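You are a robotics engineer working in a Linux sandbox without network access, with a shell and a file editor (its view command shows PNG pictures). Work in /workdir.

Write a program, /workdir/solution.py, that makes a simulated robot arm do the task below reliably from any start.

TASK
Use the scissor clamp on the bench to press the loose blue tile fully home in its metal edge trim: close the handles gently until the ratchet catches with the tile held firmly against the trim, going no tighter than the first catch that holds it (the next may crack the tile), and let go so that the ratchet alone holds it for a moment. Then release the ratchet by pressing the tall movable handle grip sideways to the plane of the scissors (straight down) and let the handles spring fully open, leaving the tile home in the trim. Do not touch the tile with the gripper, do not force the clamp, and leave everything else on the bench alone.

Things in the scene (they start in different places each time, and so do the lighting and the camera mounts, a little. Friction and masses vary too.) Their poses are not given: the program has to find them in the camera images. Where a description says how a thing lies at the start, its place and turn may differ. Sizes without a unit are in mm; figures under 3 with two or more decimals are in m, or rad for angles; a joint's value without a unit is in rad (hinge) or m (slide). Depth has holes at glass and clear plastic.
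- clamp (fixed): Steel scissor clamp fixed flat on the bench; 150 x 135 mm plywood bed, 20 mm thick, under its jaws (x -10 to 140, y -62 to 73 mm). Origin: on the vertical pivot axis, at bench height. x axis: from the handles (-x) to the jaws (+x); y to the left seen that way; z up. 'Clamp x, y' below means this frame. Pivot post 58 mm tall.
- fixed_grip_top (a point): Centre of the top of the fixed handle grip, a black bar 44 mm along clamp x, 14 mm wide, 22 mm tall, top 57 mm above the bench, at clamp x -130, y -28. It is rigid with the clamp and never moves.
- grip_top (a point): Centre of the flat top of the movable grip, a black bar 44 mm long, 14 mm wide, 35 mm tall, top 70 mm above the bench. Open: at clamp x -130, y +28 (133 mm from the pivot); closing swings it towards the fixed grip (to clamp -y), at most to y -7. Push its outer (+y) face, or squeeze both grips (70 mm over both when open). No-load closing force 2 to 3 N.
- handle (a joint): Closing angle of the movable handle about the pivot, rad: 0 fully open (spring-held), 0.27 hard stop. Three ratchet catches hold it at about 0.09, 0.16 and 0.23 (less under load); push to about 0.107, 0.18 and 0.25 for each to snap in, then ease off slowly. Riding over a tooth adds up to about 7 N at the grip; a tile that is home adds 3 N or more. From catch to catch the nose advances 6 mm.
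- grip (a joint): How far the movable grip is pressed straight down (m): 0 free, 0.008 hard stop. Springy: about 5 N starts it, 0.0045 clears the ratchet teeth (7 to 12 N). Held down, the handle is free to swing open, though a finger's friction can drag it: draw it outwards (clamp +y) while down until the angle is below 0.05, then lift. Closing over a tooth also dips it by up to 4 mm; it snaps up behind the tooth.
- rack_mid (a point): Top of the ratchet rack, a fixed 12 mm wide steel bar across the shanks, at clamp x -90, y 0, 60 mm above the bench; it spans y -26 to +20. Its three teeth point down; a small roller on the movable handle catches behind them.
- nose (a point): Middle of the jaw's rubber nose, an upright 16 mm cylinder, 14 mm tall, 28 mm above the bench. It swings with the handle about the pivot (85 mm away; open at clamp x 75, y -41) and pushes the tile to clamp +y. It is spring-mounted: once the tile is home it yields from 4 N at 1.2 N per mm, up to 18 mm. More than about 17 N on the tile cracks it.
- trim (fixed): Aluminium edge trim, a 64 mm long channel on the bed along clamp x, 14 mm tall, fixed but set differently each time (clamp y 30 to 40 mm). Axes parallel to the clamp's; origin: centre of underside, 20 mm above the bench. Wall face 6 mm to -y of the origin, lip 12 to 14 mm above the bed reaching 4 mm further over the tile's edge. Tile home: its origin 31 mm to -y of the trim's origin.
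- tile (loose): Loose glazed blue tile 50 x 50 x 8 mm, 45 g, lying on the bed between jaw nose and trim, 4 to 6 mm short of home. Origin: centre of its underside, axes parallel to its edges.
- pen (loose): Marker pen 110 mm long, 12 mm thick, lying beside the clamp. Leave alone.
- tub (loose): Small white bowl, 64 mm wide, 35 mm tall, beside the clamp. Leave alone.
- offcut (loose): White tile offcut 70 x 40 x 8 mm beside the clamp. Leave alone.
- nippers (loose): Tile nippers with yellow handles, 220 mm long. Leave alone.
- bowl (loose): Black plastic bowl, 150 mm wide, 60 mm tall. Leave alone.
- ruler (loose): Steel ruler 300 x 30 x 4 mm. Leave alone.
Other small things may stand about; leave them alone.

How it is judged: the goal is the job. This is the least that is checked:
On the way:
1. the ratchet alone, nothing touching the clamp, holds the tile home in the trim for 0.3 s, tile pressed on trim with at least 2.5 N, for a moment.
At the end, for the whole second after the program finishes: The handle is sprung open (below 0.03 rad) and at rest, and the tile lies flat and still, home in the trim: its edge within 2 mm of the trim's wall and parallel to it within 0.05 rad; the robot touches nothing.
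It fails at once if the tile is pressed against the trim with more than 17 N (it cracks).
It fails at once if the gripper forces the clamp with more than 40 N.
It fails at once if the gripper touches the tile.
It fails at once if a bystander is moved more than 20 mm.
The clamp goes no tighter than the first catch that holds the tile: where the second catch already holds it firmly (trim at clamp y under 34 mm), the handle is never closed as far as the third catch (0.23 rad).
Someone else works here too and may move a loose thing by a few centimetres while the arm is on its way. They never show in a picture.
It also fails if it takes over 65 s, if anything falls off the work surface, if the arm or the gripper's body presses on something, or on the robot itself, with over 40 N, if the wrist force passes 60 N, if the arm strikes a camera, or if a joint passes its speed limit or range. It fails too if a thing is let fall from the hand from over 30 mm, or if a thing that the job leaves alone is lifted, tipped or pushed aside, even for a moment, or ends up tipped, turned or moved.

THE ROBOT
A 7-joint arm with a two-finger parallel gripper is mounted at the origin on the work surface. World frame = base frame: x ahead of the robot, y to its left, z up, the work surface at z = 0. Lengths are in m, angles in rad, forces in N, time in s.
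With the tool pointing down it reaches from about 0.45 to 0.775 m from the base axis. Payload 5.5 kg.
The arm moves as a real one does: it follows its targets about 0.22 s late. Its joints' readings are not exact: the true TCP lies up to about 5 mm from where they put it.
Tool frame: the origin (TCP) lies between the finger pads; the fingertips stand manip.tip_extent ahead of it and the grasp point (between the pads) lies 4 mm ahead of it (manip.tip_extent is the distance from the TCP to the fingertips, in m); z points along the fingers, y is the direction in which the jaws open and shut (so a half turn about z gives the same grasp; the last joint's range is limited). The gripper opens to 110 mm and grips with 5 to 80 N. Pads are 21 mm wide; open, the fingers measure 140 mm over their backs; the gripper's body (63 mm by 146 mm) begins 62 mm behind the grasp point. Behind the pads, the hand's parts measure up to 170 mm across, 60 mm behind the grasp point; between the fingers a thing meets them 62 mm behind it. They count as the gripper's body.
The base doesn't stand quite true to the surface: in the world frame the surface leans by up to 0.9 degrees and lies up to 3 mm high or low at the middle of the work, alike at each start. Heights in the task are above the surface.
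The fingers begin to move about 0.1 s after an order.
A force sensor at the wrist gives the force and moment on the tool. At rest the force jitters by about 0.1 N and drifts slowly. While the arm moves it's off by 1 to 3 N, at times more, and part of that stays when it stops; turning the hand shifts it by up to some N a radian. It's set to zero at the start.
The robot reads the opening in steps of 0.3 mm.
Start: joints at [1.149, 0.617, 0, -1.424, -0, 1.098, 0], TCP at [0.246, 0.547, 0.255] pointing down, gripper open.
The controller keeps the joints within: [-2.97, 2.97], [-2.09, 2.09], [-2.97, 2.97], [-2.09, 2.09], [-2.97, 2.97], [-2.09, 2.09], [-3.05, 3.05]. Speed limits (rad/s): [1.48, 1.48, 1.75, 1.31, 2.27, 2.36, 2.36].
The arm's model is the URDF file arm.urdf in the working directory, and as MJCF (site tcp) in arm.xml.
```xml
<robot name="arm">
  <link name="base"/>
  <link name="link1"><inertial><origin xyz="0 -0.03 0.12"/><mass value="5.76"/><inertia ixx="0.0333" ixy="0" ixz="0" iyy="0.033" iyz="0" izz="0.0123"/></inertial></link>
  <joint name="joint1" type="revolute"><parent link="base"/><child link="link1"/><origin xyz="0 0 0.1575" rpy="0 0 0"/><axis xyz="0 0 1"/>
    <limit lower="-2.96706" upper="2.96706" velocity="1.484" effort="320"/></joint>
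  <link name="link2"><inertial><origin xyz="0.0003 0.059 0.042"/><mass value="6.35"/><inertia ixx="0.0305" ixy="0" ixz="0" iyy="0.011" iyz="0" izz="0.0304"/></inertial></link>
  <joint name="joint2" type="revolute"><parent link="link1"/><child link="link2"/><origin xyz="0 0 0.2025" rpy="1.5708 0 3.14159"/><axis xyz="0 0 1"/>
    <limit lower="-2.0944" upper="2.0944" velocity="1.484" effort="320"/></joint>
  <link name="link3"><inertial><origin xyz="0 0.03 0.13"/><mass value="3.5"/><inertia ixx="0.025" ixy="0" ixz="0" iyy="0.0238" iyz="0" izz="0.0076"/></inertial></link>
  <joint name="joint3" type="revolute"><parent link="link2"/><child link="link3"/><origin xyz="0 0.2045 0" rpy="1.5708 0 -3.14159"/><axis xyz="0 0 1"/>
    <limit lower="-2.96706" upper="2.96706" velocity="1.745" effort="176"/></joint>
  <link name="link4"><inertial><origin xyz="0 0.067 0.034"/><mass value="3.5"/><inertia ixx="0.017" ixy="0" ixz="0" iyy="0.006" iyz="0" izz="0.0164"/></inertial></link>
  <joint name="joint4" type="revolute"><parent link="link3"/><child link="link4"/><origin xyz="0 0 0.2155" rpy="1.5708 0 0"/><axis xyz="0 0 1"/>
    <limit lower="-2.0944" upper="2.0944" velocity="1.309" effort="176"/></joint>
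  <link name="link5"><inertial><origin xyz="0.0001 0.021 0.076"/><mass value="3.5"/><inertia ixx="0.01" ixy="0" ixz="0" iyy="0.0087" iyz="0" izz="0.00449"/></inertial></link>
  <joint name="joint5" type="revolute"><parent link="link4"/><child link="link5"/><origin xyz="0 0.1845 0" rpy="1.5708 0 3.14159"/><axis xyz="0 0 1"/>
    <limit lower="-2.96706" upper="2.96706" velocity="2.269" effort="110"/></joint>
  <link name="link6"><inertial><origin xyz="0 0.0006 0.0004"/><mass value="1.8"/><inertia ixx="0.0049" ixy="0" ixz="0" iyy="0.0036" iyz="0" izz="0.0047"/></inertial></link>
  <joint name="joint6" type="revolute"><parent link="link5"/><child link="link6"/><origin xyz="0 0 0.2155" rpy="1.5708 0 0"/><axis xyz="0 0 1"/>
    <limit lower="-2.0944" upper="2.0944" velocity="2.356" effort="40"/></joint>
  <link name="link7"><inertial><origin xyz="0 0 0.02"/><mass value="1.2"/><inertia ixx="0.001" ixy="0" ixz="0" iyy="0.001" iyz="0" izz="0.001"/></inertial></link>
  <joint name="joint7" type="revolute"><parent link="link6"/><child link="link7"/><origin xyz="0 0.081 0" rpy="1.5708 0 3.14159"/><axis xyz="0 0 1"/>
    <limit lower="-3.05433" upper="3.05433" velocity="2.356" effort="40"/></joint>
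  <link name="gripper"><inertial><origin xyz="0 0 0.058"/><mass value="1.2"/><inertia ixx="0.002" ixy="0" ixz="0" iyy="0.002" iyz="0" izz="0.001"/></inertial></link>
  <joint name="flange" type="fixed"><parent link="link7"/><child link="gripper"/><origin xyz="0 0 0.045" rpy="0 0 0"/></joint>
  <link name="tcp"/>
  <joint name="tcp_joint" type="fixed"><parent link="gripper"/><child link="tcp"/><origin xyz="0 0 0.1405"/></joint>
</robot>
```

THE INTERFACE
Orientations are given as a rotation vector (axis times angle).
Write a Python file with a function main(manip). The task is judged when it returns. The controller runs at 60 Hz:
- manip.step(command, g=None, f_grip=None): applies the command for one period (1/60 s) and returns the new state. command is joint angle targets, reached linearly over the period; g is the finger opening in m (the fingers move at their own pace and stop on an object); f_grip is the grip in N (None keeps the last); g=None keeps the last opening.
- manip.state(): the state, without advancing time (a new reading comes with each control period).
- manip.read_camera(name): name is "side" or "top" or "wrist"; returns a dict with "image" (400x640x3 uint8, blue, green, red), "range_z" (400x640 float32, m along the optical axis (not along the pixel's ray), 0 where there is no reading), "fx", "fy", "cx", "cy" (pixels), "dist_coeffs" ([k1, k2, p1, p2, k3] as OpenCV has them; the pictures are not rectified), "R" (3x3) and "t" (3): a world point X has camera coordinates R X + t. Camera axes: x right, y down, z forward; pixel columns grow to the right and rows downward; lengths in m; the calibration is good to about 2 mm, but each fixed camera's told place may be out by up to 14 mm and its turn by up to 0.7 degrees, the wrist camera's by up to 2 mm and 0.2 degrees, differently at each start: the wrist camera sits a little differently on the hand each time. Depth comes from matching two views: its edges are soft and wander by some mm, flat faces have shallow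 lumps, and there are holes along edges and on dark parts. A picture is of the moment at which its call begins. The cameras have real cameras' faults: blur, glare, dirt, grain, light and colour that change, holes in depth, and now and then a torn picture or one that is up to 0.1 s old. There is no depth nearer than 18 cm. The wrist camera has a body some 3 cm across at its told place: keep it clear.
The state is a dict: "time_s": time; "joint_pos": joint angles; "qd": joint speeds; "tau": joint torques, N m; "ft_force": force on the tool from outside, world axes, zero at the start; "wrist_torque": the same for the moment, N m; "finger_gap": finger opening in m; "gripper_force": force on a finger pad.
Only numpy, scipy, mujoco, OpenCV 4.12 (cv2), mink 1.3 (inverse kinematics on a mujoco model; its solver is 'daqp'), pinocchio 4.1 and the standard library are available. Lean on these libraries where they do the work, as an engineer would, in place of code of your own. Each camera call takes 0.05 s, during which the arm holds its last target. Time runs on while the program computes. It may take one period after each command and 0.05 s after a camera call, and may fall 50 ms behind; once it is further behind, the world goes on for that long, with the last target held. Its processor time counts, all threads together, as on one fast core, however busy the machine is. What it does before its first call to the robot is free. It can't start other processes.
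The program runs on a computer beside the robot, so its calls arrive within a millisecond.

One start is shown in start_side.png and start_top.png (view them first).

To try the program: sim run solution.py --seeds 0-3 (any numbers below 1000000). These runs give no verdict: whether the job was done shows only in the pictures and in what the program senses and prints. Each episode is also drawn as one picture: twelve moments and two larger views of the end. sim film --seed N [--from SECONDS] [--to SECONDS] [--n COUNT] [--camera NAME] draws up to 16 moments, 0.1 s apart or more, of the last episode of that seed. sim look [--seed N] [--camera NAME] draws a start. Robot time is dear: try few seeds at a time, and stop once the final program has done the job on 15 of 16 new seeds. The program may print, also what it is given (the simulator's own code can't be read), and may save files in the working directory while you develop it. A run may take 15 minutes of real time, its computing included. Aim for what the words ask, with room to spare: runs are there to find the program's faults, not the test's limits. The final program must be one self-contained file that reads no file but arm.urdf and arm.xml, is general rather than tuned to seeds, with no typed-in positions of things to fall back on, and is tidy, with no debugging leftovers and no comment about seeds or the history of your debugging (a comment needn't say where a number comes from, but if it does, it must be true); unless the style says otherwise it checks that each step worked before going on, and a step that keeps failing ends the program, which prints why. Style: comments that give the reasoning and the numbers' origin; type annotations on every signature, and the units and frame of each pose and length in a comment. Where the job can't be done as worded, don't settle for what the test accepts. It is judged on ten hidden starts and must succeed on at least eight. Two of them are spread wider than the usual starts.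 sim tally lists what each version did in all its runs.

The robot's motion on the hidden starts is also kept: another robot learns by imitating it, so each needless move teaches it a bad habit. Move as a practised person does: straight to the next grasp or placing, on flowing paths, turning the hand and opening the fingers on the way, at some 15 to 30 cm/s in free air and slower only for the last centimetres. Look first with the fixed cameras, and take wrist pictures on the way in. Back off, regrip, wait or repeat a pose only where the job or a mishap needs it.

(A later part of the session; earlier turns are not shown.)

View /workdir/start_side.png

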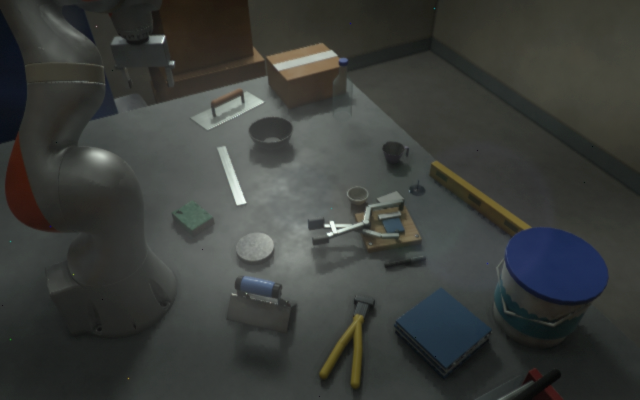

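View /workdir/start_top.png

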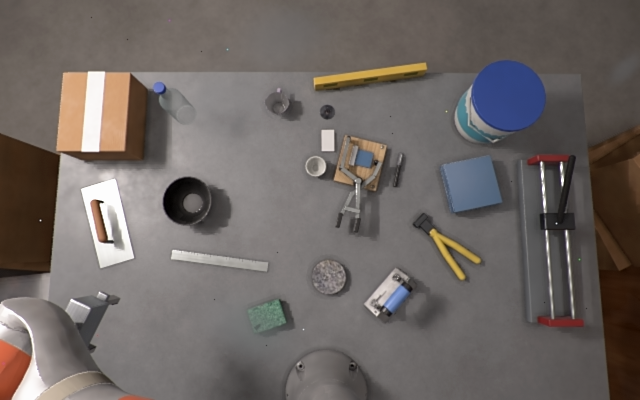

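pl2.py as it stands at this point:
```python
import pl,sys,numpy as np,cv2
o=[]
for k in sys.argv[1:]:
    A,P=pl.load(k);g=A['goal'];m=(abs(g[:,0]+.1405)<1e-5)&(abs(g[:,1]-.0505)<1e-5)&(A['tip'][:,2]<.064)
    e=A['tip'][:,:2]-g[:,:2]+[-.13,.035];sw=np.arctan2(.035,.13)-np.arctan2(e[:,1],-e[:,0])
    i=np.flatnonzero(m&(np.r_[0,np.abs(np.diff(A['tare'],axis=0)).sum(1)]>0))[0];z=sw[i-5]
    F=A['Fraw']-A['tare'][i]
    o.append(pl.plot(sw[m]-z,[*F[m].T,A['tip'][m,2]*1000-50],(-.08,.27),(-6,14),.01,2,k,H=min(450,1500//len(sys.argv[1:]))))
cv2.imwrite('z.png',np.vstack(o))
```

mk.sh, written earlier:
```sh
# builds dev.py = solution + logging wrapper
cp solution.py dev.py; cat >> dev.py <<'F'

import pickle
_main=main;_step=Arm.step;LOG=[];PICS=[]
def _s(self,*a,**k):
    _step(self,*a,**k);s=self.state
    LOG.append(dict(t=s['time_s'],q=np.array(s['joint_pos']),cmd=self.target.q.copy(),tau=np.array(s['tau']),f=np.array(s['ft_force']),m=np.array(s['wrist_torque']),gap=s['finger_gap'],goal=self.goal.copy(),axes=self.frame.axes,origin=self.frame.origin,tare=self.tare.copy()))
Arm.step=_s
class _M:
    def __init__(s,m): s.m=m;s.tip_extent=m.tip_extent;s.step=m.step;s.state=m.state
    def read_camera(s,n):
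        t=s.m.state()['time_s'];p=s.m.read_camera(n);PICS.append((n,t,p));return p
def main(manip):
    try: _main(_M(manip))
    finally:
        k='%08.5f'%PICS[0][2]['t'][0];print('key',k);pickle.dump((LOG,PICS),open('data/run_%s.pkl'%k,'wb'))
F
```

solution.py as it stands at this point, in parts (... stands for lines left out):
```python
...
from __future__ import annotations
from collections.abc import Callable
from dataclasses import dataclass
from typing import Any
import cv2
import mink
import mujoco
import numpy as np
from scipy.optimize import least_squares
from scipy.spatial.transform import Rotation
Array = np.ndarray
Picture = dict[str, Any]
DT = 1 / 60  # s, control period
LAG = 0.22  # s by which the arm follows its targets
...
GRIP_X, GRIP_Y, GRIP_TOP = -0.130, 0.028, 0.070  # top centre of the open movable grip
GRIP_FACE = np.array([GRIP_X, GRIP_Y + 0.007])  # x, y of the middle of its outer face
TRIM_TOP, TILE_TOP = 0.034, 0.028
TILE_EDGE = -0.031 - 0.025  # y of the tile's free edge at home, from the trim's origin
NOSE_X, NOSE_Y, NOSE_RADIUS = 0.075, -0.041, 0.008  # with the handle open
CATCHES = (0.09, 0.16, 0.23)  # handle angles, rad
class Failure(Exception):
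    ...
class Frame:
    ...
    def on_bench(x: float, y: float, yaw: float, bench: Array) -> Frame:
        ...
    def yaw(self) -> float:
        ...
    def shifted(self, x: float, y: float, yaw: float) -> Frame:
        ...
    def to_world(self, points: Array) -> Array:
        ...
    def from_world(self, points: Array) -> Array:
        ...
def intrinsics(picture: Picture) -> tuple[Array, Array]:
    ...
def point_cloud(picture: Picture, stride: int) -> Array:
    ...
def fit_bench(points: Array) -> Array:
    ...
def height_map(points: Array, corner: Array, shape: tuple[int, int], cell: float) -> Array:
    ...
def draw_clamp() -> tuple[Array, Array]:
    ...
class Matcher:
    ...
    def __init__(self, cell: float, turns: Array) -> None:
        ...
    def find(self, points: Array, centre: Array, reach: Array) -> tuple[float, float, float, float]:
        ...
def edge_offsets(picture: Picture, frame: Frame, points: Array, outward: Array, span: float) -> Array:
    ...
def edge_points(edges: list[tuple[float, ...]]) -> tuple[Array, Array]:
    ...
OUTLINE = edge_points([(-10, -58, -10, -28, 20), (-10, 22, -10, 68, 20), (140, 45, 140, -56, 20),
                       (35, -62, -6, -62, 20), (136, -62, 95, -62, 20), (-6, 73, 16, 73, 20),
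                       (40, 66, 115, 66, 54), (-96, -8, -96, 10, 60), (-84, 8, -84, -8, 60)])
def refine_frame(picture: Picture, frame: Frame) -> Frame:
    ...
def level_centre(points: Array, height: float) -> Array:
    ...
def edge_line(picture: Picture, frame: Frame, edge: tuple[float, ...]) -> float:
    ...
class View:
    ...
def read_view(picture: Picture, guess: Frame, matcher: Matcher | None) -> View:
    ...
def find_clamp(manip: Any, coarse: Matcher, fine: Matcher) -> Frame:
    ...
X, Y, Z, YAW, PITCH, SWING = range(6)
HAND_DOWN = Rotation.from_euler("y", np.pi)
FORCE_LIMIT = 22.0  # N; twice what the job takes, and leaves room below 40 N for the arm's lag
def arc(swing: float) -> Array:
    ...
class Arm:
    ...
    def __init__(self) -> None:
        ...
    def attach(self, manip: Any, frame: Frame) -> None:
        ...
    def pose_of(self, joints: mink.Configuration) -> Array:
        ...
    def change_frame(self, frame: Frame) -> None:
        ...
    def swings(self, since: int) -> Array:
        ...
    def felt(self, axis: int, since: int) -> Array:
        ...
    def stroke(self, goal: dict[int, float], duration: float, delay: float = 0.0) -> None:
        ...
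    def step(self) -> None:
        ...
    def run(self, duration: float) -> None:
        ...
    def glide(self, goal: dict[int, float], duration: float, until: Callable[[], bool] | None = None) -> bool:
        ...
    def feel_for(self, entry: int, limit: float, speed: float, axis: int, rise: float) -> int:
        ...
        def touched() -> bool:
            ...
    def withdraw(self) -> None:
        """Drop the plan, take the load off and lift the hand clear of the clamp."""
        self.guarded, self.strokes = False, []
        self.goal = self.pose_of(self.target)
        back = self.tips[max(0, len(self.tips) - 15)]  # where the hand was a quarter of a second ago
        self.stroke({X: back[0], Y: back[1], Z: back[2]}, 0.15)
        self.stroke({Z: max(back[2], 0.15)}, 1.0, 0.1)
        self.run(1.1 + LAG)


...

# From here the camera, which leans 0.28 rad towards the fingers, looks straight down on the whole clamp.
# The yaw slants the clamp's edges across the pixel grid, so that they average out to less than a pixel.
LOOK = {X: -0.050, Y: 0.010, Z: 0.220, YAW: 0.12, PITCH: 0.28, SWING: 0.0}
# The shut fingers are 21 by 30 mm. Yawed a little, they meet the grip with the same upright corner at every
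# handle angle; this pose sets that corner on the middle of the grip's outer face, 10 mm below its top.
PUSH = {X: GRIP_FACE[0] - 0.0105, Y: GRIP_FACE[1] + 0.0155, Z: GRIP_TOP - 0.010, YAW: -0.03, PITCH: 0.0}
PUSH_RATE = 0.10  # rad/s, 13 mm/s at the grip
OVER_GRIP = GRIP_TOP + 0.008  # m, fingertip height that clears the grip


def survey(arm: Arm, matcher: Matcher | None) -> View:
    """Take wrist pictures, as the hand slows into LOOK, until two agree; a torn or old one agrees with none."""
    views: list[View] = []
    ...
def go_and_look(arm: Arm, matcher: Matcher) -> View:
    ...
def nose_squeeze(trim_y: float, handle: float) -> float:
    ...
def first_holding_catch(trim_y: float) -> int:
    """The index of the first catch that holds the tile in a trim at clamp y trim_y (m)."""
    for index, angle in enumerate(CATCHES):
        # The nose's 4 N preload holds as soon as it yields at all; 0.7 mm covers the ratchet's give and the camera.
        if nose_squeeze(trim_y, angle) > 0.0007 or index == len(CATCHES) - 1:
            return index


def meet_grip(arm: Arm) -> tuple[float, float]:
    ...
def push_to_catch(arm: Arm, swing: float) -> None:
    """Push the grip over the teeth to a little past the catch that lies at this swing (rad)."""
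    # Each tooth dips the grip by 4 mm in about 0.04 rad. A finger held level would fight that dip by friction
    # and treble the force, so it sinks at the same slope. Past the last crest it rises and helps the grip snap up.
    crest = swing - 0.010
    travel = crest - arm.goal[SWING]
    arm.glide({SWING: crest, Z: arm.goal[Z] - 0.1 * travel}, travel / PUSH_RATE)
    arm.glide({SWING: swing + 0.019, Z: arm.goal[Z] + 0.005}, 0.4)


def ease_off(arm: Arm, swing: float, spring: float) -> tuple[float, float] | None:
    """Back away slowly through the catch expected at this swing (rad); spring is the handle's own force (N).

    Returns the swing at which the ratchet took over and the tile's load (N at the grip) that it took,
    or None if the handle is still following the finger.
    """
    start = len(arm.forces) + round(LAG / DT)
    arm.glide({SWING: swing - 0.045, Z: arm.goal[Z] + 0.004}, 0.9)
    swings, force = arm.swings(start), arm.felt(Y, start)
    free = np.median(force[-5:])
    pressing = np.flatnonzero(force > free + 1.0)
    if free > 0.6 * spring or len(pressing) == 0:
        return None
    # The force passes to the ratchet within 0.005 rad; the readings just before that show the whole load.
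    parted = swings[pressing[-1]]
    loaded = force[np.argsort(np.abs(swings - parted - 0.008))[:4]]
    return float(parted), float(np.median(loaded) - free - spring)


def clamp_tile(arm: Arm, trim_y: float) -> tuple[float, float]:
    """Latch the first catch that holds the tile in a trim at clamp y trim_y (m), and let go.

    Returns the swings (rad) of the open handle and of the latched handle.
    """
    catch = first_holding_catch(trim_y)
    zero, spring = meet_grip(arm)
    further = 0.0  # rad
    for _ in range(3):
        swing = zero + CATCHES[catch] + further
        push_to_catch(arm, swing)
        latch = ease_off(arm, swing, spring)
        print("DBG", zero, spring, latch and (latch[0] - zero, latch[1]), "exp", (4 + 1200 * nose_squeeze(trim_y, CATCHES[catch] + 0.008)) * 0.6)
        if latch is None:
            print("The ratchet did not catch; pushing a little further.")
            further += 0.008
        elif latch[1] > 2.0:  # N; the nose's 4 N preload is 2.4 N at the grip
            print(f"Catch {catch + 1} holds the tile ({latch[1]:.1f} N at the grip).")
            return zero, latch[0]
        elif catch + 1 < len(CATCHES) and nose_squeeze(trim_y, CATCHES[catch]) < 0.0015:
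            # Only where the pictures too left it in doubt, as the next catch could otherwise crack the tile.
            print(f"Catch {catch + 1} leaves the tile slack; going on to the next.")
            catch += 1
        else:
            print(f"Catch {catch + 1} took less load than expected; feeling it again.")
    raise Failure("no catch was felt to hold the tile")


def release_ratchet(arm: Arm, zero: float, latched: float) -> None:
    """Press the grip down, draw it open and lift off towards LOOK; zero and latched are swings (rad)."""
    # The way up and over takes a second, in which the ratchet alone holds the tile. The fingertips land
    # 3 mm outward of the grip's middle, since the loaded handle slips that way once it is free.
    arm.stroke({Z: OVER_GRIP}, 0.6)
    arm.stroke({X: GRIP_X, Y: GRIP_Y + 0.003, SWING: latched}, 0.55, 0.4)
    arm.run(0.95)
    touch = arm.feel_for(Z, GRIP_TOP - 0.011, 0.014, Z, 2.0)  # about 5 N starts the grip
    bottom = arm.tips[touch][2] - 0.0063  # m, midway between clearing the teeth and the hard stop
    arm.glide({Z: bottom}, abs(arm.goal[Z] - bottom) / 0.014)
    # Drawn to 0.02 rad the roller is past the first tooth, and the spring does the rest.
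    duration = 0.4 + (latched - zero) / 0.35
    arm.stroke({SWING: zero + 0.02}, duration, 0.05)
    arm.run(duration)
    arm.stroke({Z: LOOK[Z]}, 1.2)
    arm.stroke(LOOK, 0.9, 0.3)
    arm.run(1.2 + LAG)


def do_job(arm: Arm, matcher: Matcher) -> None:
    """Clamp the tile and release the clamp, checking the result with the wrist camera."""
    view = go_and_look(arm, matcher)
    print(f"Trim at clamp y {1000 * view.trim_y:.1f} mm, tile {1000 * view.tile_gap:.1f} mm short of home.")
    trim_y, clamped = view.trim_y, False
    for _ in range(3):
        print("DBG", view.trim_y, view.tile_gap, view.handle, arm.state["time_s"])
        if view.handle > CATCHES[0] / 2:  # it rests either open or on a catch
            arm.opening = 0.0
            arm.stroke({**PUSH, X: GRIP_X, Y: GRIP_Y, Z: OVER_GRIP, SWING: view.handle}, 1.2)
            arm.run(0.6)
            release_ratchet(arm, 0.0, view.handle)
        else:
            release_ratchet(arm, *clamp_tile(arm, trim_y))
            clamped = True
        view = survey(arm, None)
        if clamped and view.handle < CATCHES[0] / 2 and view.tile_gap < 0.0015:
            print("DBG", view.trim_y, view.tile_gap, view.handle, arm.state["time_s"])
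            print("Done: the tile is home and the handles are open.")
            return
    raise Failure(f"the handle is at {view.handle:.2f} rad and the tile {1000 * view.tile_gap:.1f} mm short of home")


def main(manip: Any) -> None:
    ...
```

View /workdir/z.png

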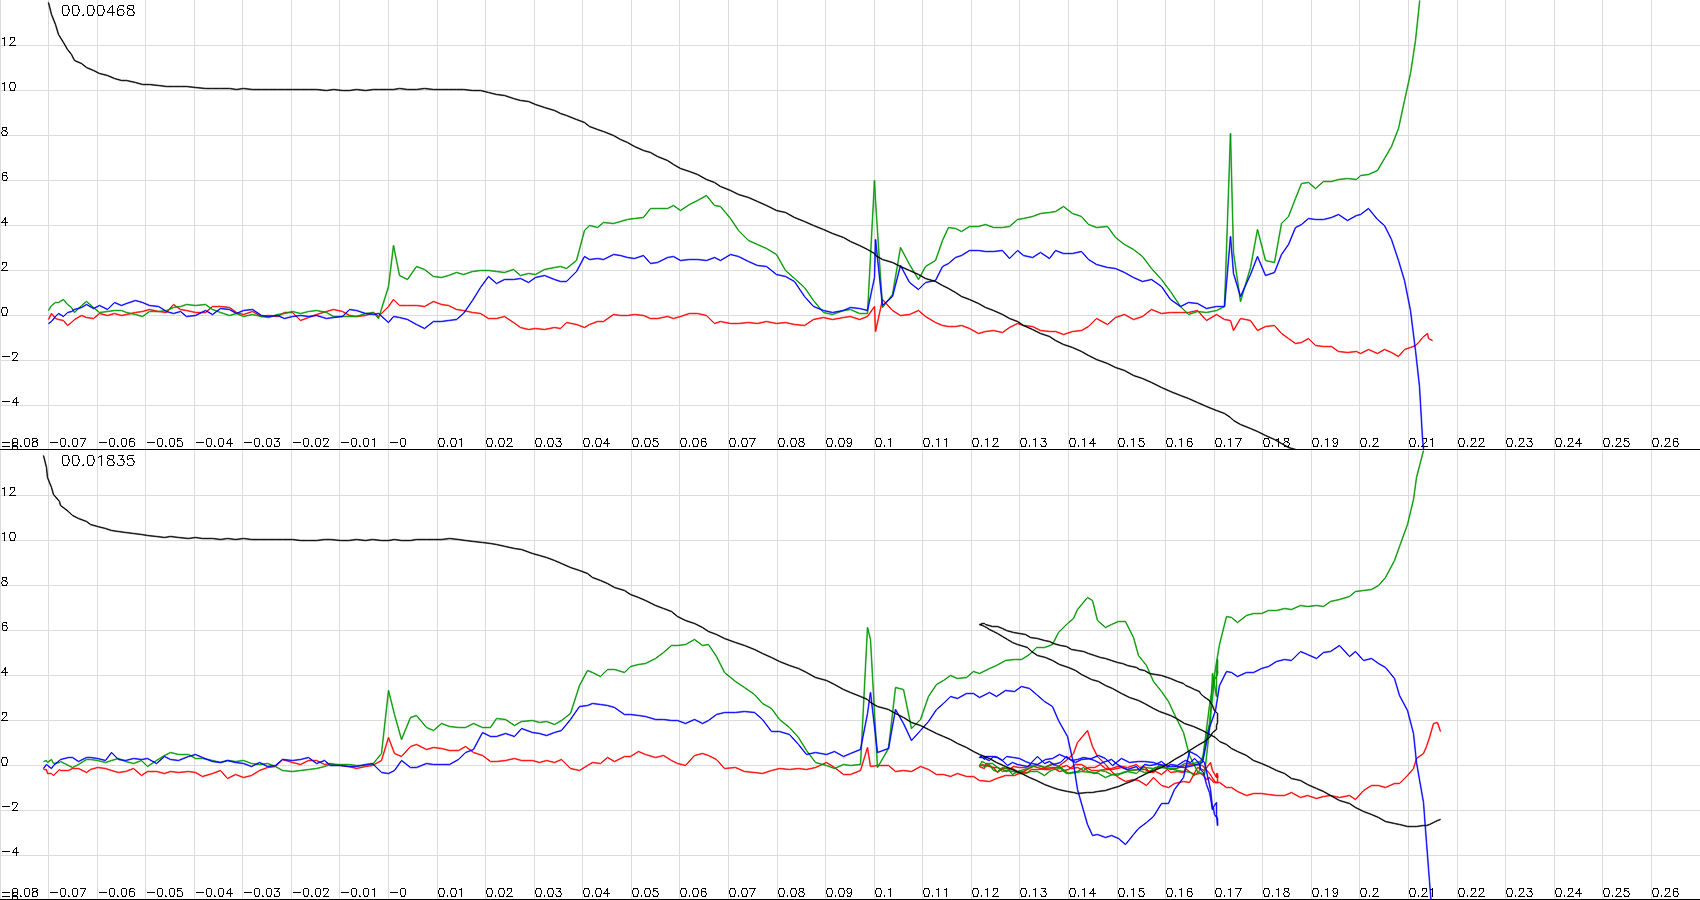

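```bash
cd /workdir; python - <<'E'
s=open('solution.py').read()
a=s.index("    # Each tooth dips");b=s.index("def ease_off")
s=s[:a]+'''    # Each tooth dips the grip by 4 mm in about 0.04 rad. A finger held level would fight that dip by friction
    # and treble the force, so it sinks at the same slope.
    travel = swing + 0.023 - arm.goal[SWING]  # the catches snap in by 0.02 rad past where they hold
    arm.glide({SWING: arm.goal[SWING] + travel, Z: arm.goal[Z] - 0.1 * travel}, travel / PUSH_RATE)
    # The same friction could keep the grip down, so the finger then rises by the grip's whole travel.
    arm.glide({Z: arm.goal[Z] + 0.008}, 0.4)


'''+s[b:]
s=s.replace("arm.glide({SWING: swing - 0.045, Z: arm.goal[Z] + 0.004}, 0.9)","arm.glide({SWING: swing - 0.04, Z: arm.goal[Z] + 0.004}, 0.9)")
s=s.replace("start = len(arm.forces) + round(LAG / DT)\n    arm.glide({SWING: swing -","start = len(arm.forces)\n    arm.glide({SWING: swing -")
s=s.replace("CATCHES[catch]) < 0.0015","CATCHES[catch]) < 0.0012")
a=s.index("        back = self.tips[max");b=s.index("        self.run(1.1 + LAG)")
s=s[:a]+'''        force = self.forces[-1] - self.tare
        x, y, z = self.tips[-1] + 0.012 * force / max(np.linalg.norm(force), FORCE_LIMIT)  # give way by up to 12 mm
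        self.stroke({X: x, Y: y, Z: z}, 0.2)
        self.stroke({Z: max(z, 0.15)}, 1.0, 0.1)
'''+s[b:]
open('solution.py','w').write(s)
E
sh mk.sh; sim run dev.py --seeds 2-3; python pl.py 00.00468 00.01835; cp z.png z2.png; python pl2.py 00.00468 00.01835
```

View /workdir/z.png

View /workdir/z2.png

```text
seed 2: ran (14.3 s)
  peaks (forces smoothed over 0.04 s; joint_speed as a share of its limit): {'wrist_N': 9.53, 'joint_speed': 0.53}
  printed:
    Trim at clamp y 37.3 mm, tile 5.2 mm short of home.
    DBG 0.03728669063779337 0.00515665756694692 0.007829933079446016 2.6
    DBG -0.014582275139328582 1.834952341968303 (0.24265291733924632, 6.033574950985549) exp 5.676720841065967
    Catch 3 holds the tile (6.0 N at the grip).
    DBG 0.03704434988576742 -0.00031864097746981714 0.006184765292626071 12.95
    Done: the tile is home and the handles are open.
    key 00.00468
seed 3: ran (13.8 s)
  peaks (forces smoothed over 0.04 s; joint_speed as a share of its limit): {'wrist_N': 8.35, 'joint_speed': 0.62}
  printed:
    Trim at clamp y 34.6 mm, tile 4.4 mm short of home.
    DBG 0.03463614548177014 0.004359758273812549 -0.0011295490362318583 2.8667
    DBG -0.00957229071619542 2.024829936724478 (0.1686337686961186, 3.7402189767370544) exp 3.4669680976966415
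    Catch 2 holds the tile (3.7 N at the grip).
    DBG 0.0344868080234713 -0.0005062865130307081 -0.0005941304959404259 12.45
    Done: the tile is home and the handles are open.
    key 00.01835
seed 2 drawn, picture: /workdir/pics/film_20_2.png
seed 3 drawn, picture: /workdir/pics/film_20_3.png
2 run
```

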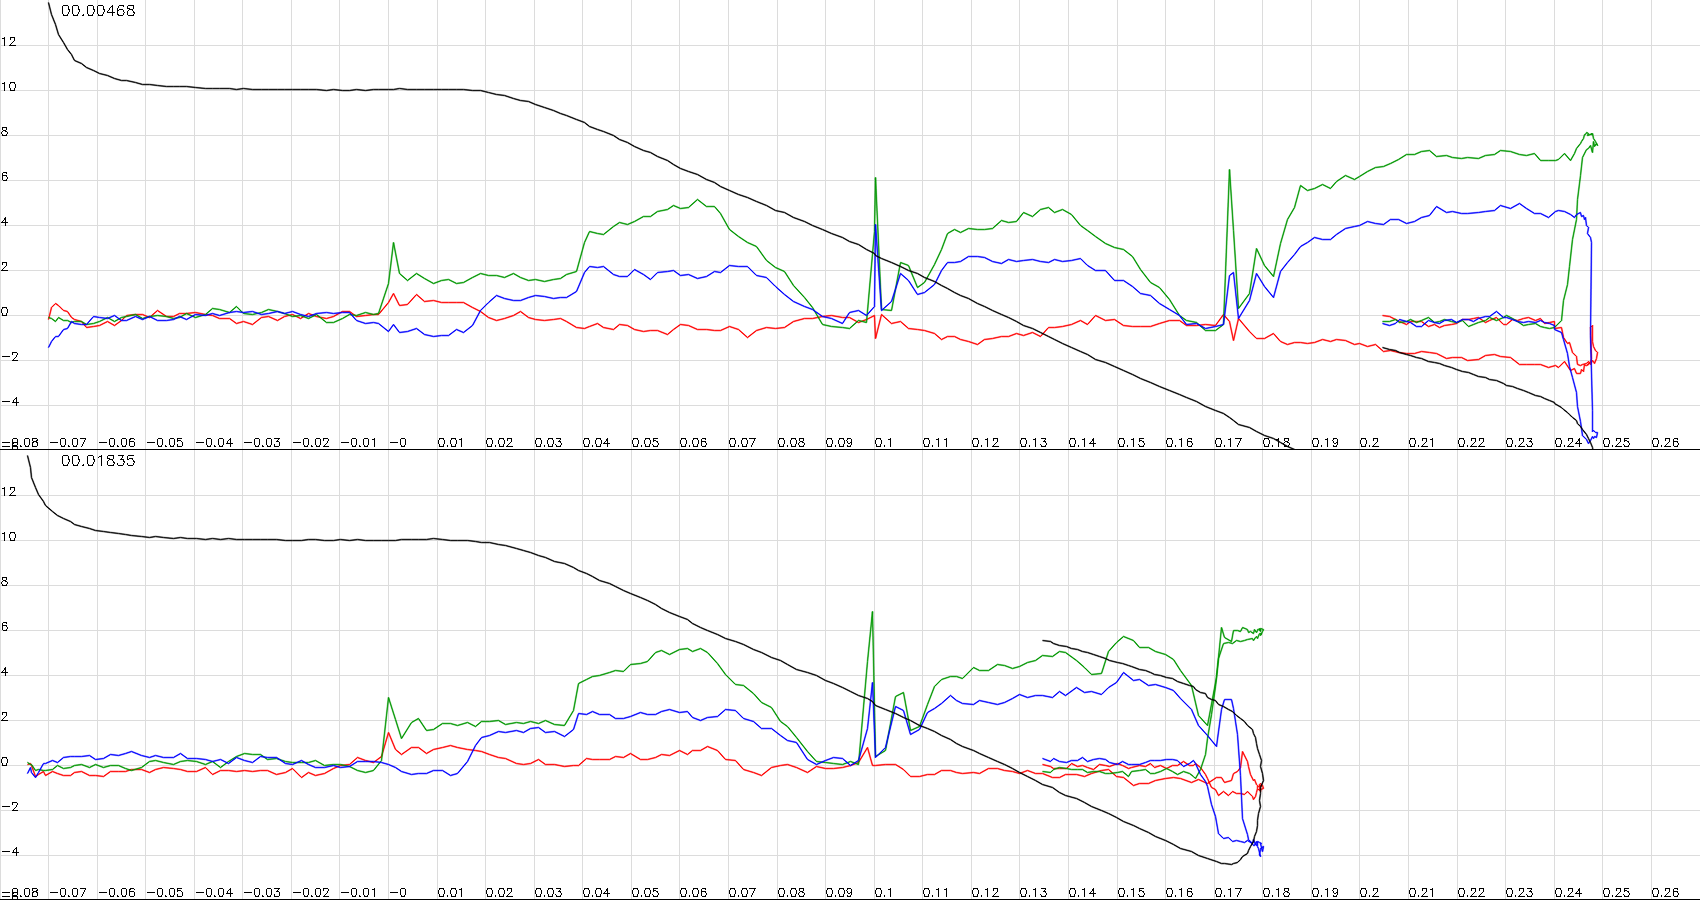

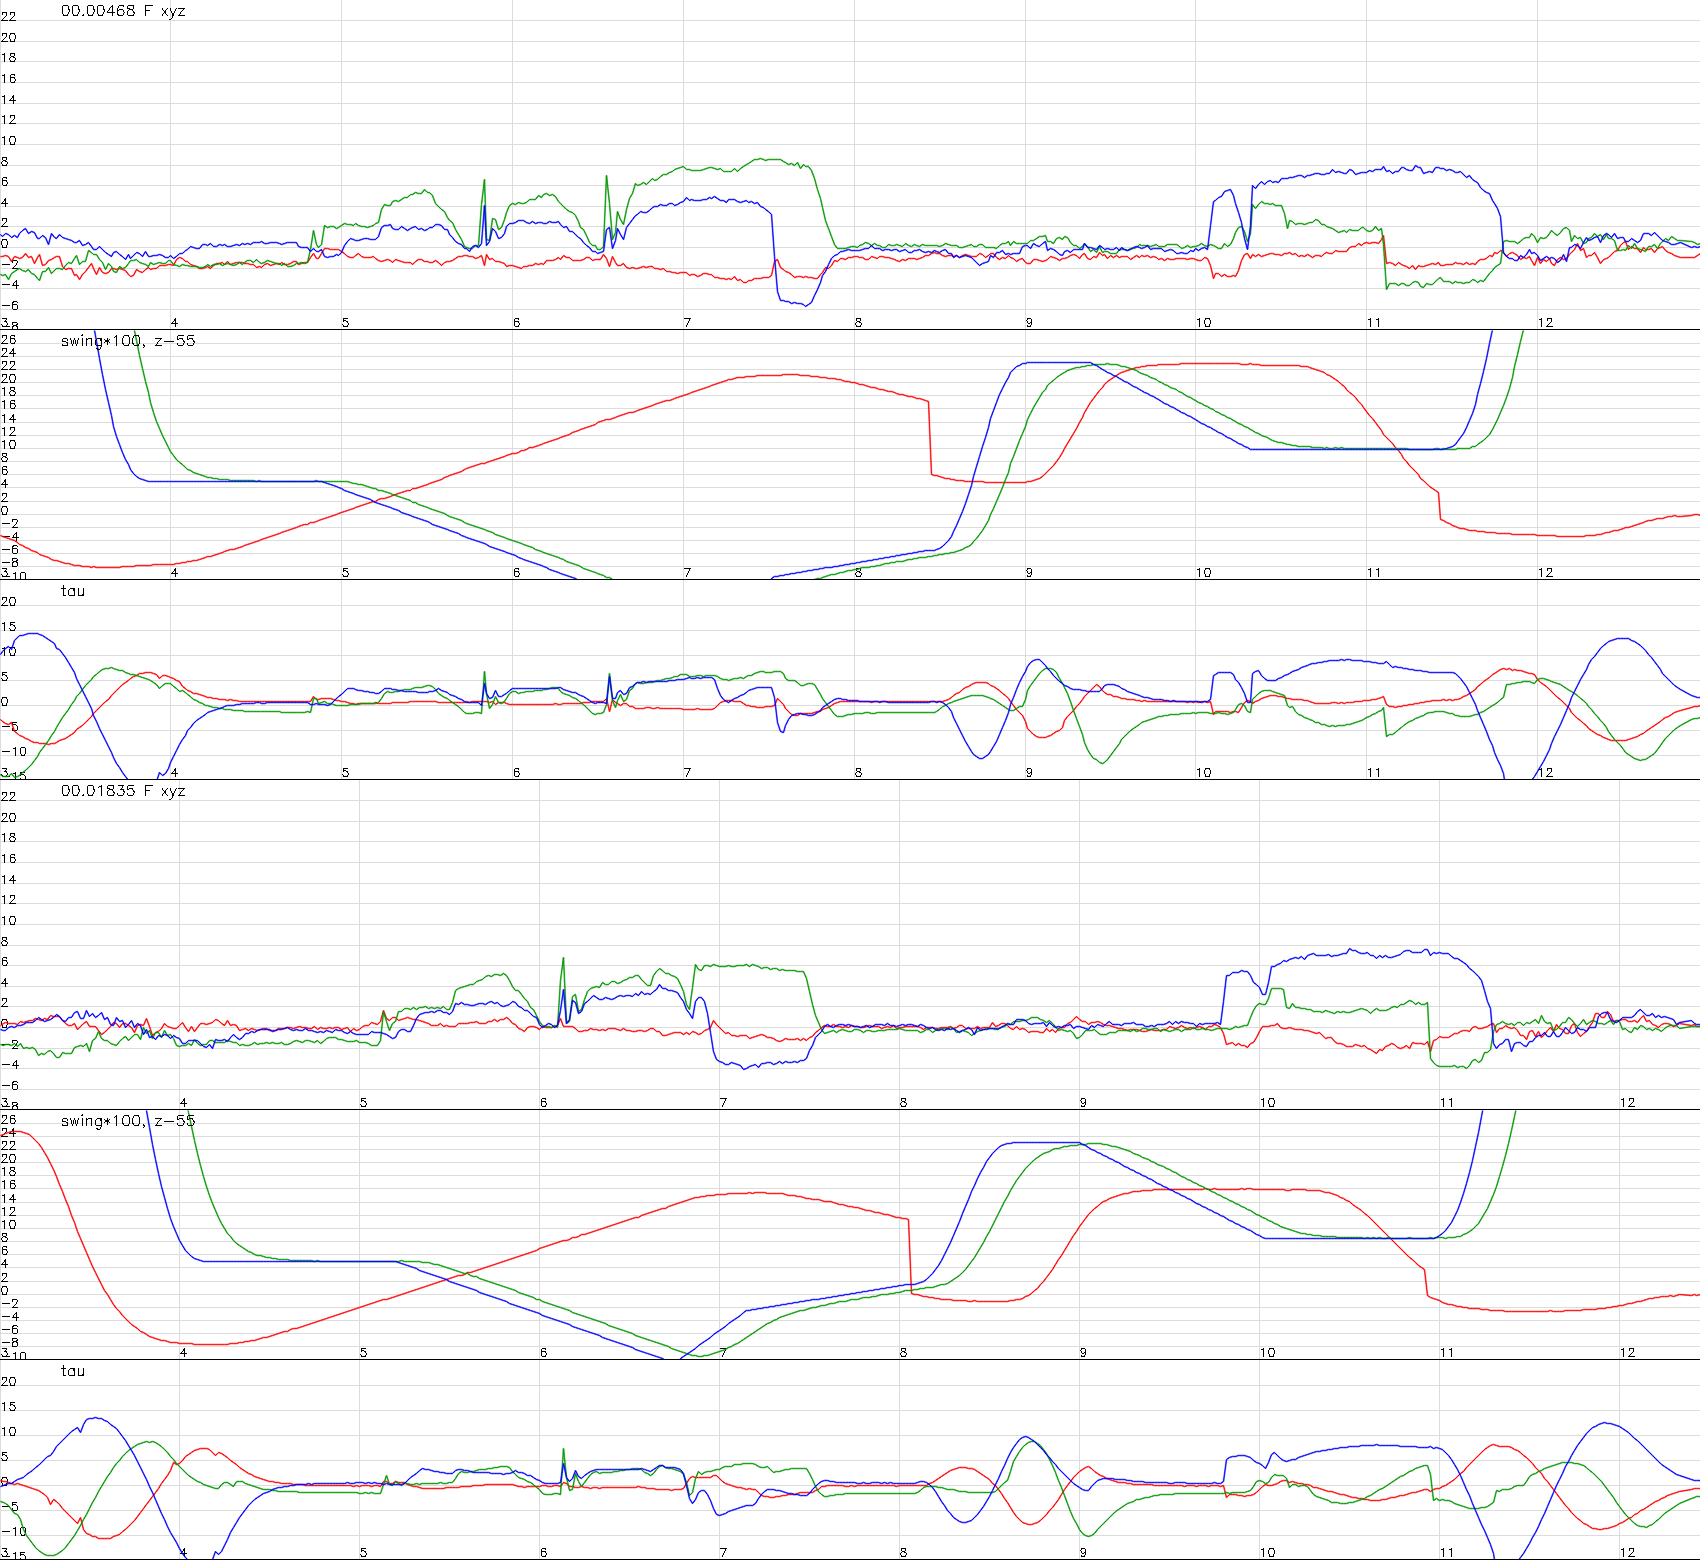

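```bash
cd /workdir; python - <<'E'
s=open('solution.py').read()
def r(a,b):
    global s
    assert s.count(a)==1,a
    s=s.replace(a,b)
r('''PUSH_RATE =''','''# Handle angles (rad) that snap each catch in: the task's, plus the arm's give. The last has no tooth after
# it, so it gets half the room up to the hard stop.
SNAP_IN = (0.110, 0.183, 0.260)
PUSH_RATE =''')
r('"""Push the grip over the teeth to a little past the catch that lies at this swing (rad)."""','"""Push the grip over the teeth as far as this swing (rad) and let it snap up there."""')
r('''    travel = swing + 0.023 - arm.goal[SWING]  # the catches snap in by 0.02 rad past where they hold
    arm.glide({SWING: arm.goal[SWING] + travel, Z''','''    travel = swing - arm.goal[SWING]
    arm.glide({SWING: swing, Z''')
r("arm.glide({Z: arm.goal[Z] + 0.008}, 0.4)","arm.glide({Z: min(arm.goal[Z] + 0.008, PUSH[Z])}, 0.4)")
r("arm.glide({SWING: swing - 0.04, Z: arm.goal[Z] + 0.004}, 0.9)","arm.glide({SWING: swing - 0.035, Z: min(arm.goal[Z] + 0.004, PUSH[Z])}, 0.9)")
r("    if free > 0.6 * spring or len(pressing) == 0:","    if free > spring or len(pressing) == 0:  # unlatched, the handle would be pressing back down the tooth's ramp")
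r("within 0.005 rad; the readings","within 0.004 rad; the readings")
r("parted - 0.008))[:4]]","parted - 0.005))[:3]]")
r('''        swing = zero + CATCHES[catch] + further
        push_to_catch(arm, swing)
        latch = ease_off(arm, swing, spring)''','''        push_to_catch(arm, zero + SNAP_IN[catch] + further)
        latch = ease_off(arm, zero + CATCHES[catch], spring)''')
r("further += 0.008","further += 0.006")
r('''    for index, angle in enumerate(CATCHES):
        # The nose's 4 N preload holds as soon as it yields at all; 0.7 mm covers the ratchet's give and the camera.
        if nose_squeeze(trim_y, angle) > 0.0007 or index == len(CATCHES) - 1:
            return index
''','''    for index, angle in enumerate(CATCHES[:-1]):
        # The nose's 4 N preload holds the tile as soon as the nose yields at all; 0.4 mm covers the camera's error.
        if nose_squeeze(trim_y, angle) > 0.0004:
            return index
    return len(CATCHES) - 1
''')
r('''    # 3 mm outward of the grip's middle, since the loaded handle slips that way once it is free.''','''    # flush with the grip's inner face, since the loaded handle slips outward under them once it is free.''')
r("Y: GRIP_Y + 0.003, SWING: latched","Y: GRIP_Y + 0.008, SWING: latched")
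r("Drawn to 0.02 rad","Drawn to 0.03 rad");r("SWING: zero + 0.02}","SWING: zero + 0.03}")
r("X: GRIP_X, Y: GRIP_Y, Z: OVER_GRIP","X: GRIP_X, Y: GRIP_Y, Z: OVER_GRIP")
open('solution.py','w').write(s)
E
sh mk.sh; sim run dev.py --seeds 10-17 | grep -v drawn | tee log1.txt;  python pl2.py $(grep key log1.txt | awk '{print $2}')
```

View /workdir/z.png

```text
seed 10: ran (14.49 s, 0.36 s of it while the program computed)
  peaks (forces smoothed over 0.04 s; joint_speed as a share of its limit): {'wrist_N': 9.3, 'joint_speed': 0.69}
  printed:
    Trim at clamp y 31.7 mm, tile 4.7 mm short of home.
    DBG 0.0317443449188756 0.004742211013195658 0.005253283477285264 3.625
    DBG -0.004452237012572802 2.2396456575717583 (0.16786606448897656, 5.284229789464996) exp 5.549064502980708
    Catch 2 holds the tile (5.3 N at the grip).
    DBG 0.031449649645925865 -0.0003306364895228203 0.0037188342828636256 13.1417
    Done: the tile is home and the handles are open.
    key -0.00127
seed 11: ran (14.57 s)
  peaks (forces smoothed over 0.04 s; joint_speed as a share of its limit): {'wrist_N': 9.1, 'joint_speed': 0.57}
  printed:
    Trim at clamp y 39.0 mm, tile 3.7 mm short of home.
    DBG 0.038973980410461656 0.003741264644451934 0.007596101845115832 2.85
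    DBG -0.021218592400836622 1.8166154805698826 (0.2430368144188379, 4.843453137957951) exp 4.461872204744801
    Catch 3 holds the tile (4.8 N at the grip).
    DBG 0.0388270882672789 -0.000503556088812836 0.011726453589654351 13.2167
    Done: the tile is home and the handles are open.
    key 00.03525
seed 12: ran (13.77 s, 0.37 s of it while the program computed)
  peaks (forces smoothed over 0.04 s; joint_speed as a share of its limit): {'wrist_N': 8.63, 'joint_speed': 0.46}
  printed:
    Trim at clamp y 32.5 mm, tile 3.8 mm short of home.
    DBG 0.032512297771149515 0.003751056736881187 0.0006920284043273606 2.7167
    DBG -0.0012992596903363962 1.6617479071449246 (0.16832024222827613, 5.189782417495666) exp 4.99613844934349
    Catch 2 holds the tile (5.2 N at the grip).
    DBG 0.03259769782391973 -2.9090949738181174e-05 0.009020949545269885 12.4167
    Done: the tile is home and the handles are open.
    key 00.01975
seed 13: ran (14.64 s, 0.34 s of it while the program computed)
  peaks (forces smoothed over 0.04 s; joint_speed as a share of its limit): {'wrist_N': 9.22, 'joint_speed': 0.49}
  printed:
    Trim at clamp y 39.3 mm, tile 3.9 mm short of home.
    DBG 0.03927801862324615 0.003875388190038683 0.00018250406712783107 2.825
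    DBG -0.018065053806879228 1.745904974115636 (0.23943028853609102, 4.57820460734998) exp 4.242964691539967
    Catch 3 holds the tile (4.6 N at the grip).
    DBG 0.03904882981133546 -2.1609776179480622e-05 0.00460149927889103 13.2917
    Done: the tile is home and the handles are open.
    key 00.03891
seed 14: ran (14.84 s, 0.31 s of it while the program computed)
  peaks (forces smoothed over 0.04 s; joint_speed as a share of its limit): {'wrist_N': 11.41, 'joint_speed': 0.66}
  printed:
    Trim at clamp y 35.7 mm, tile 4.9 mm short of home.
    DBG 0.03570687110779901 0.004906135142277139 0.010163082523426736 3.075
    DBG -0.017932544154998564 1.553043777662068 (0.24235865958786038, 7.148897128919027) exp 6.814190902661908
    Catch 3 holds the tile (7.1 N at the grip).
    DBG 0.03553992762601531 -0.0003768025178247335 0.009130946399981577 13.4917
    Done: the tile is home and the handles are open.
    key 00.00649
seed 15: ran (13.6 s, 0.05 s of it while the program computed)
  peaks (forces smoothed over 0.04 s; joint_speed as a share of its limit): {'wrist_N': 9.2, 'joint_speed': 0.46}
  printed:
    Trim at clamp y 31.9 mm, tile 4.8 mm short of home.
    DBG 0.031938622717321244 0.004823733097418599 0.007280364833085473 2.3833
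    DBG 0.003843474639612765 1.9739684407817033 (0.16936497490622898, 5.290585252954944) exp 5.409184488099846
    Catch 2 holds the tile (5.3 N at the grip).
    DBG 0.031672500388248176 -0.00011222698586831406 -0.0008735243693910322 12.2
    Done: the tile is home and the handles are open.
    key 00.02984
seed 16: ran (13.86 s, 0.07 s of it while the program computed)
  peaks (forces smoothed over 0.04 s; joint_speed as a share of its limit): {'wrist_N': 10.07, 'joint_speed': 0.61}
  printed:
    Trim at clamp y 31.0 mm, tile 6.8 mm short of home.
    DBG 0.030957191516462645 0.006794856777398672 0.004447955023129113 3.0417
    DBG -0.0159136180764195 1.7137027886499872 (0.16961275613101662, 6.119630430868341) exp 6.115814952718036
    Catch 2 holds the tile (6.1 N at the grip).
    DBG 0.030650904723819403 -3.510010829474615e-05 0.006949499823104999 12.5083
    Done: the tile is home and the handles are open.
    key 00.03565
seed 17: ran (14.28 s, 0.33 s of it while the program computed)
  peaks (forces smoothed over 0.04 s; joint_speed as a share of its limit): {'wrist_N': 8.54, 'joint_speed': 0.63}
  printed:
    Trim at clamp y 33.9 mm, tile 4.2 mm short of home.
    DBG 0.03386093865740142 0.004155916294450593 0.005978559117182258 3.3
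    DBG -0.011417730653675684 1.764801353604315 (0.16655819818662027, 4.385760467389092) exp 4.02511701124212
    Catch 2 holds the tile (4.4 N at the grip).
    DBG 0.03391703086868548 -0.0003222453437559548 0.011807703531334646 12.9333
    Done: the tile is home and the handles are open.
    key 00.03810
8 run
```

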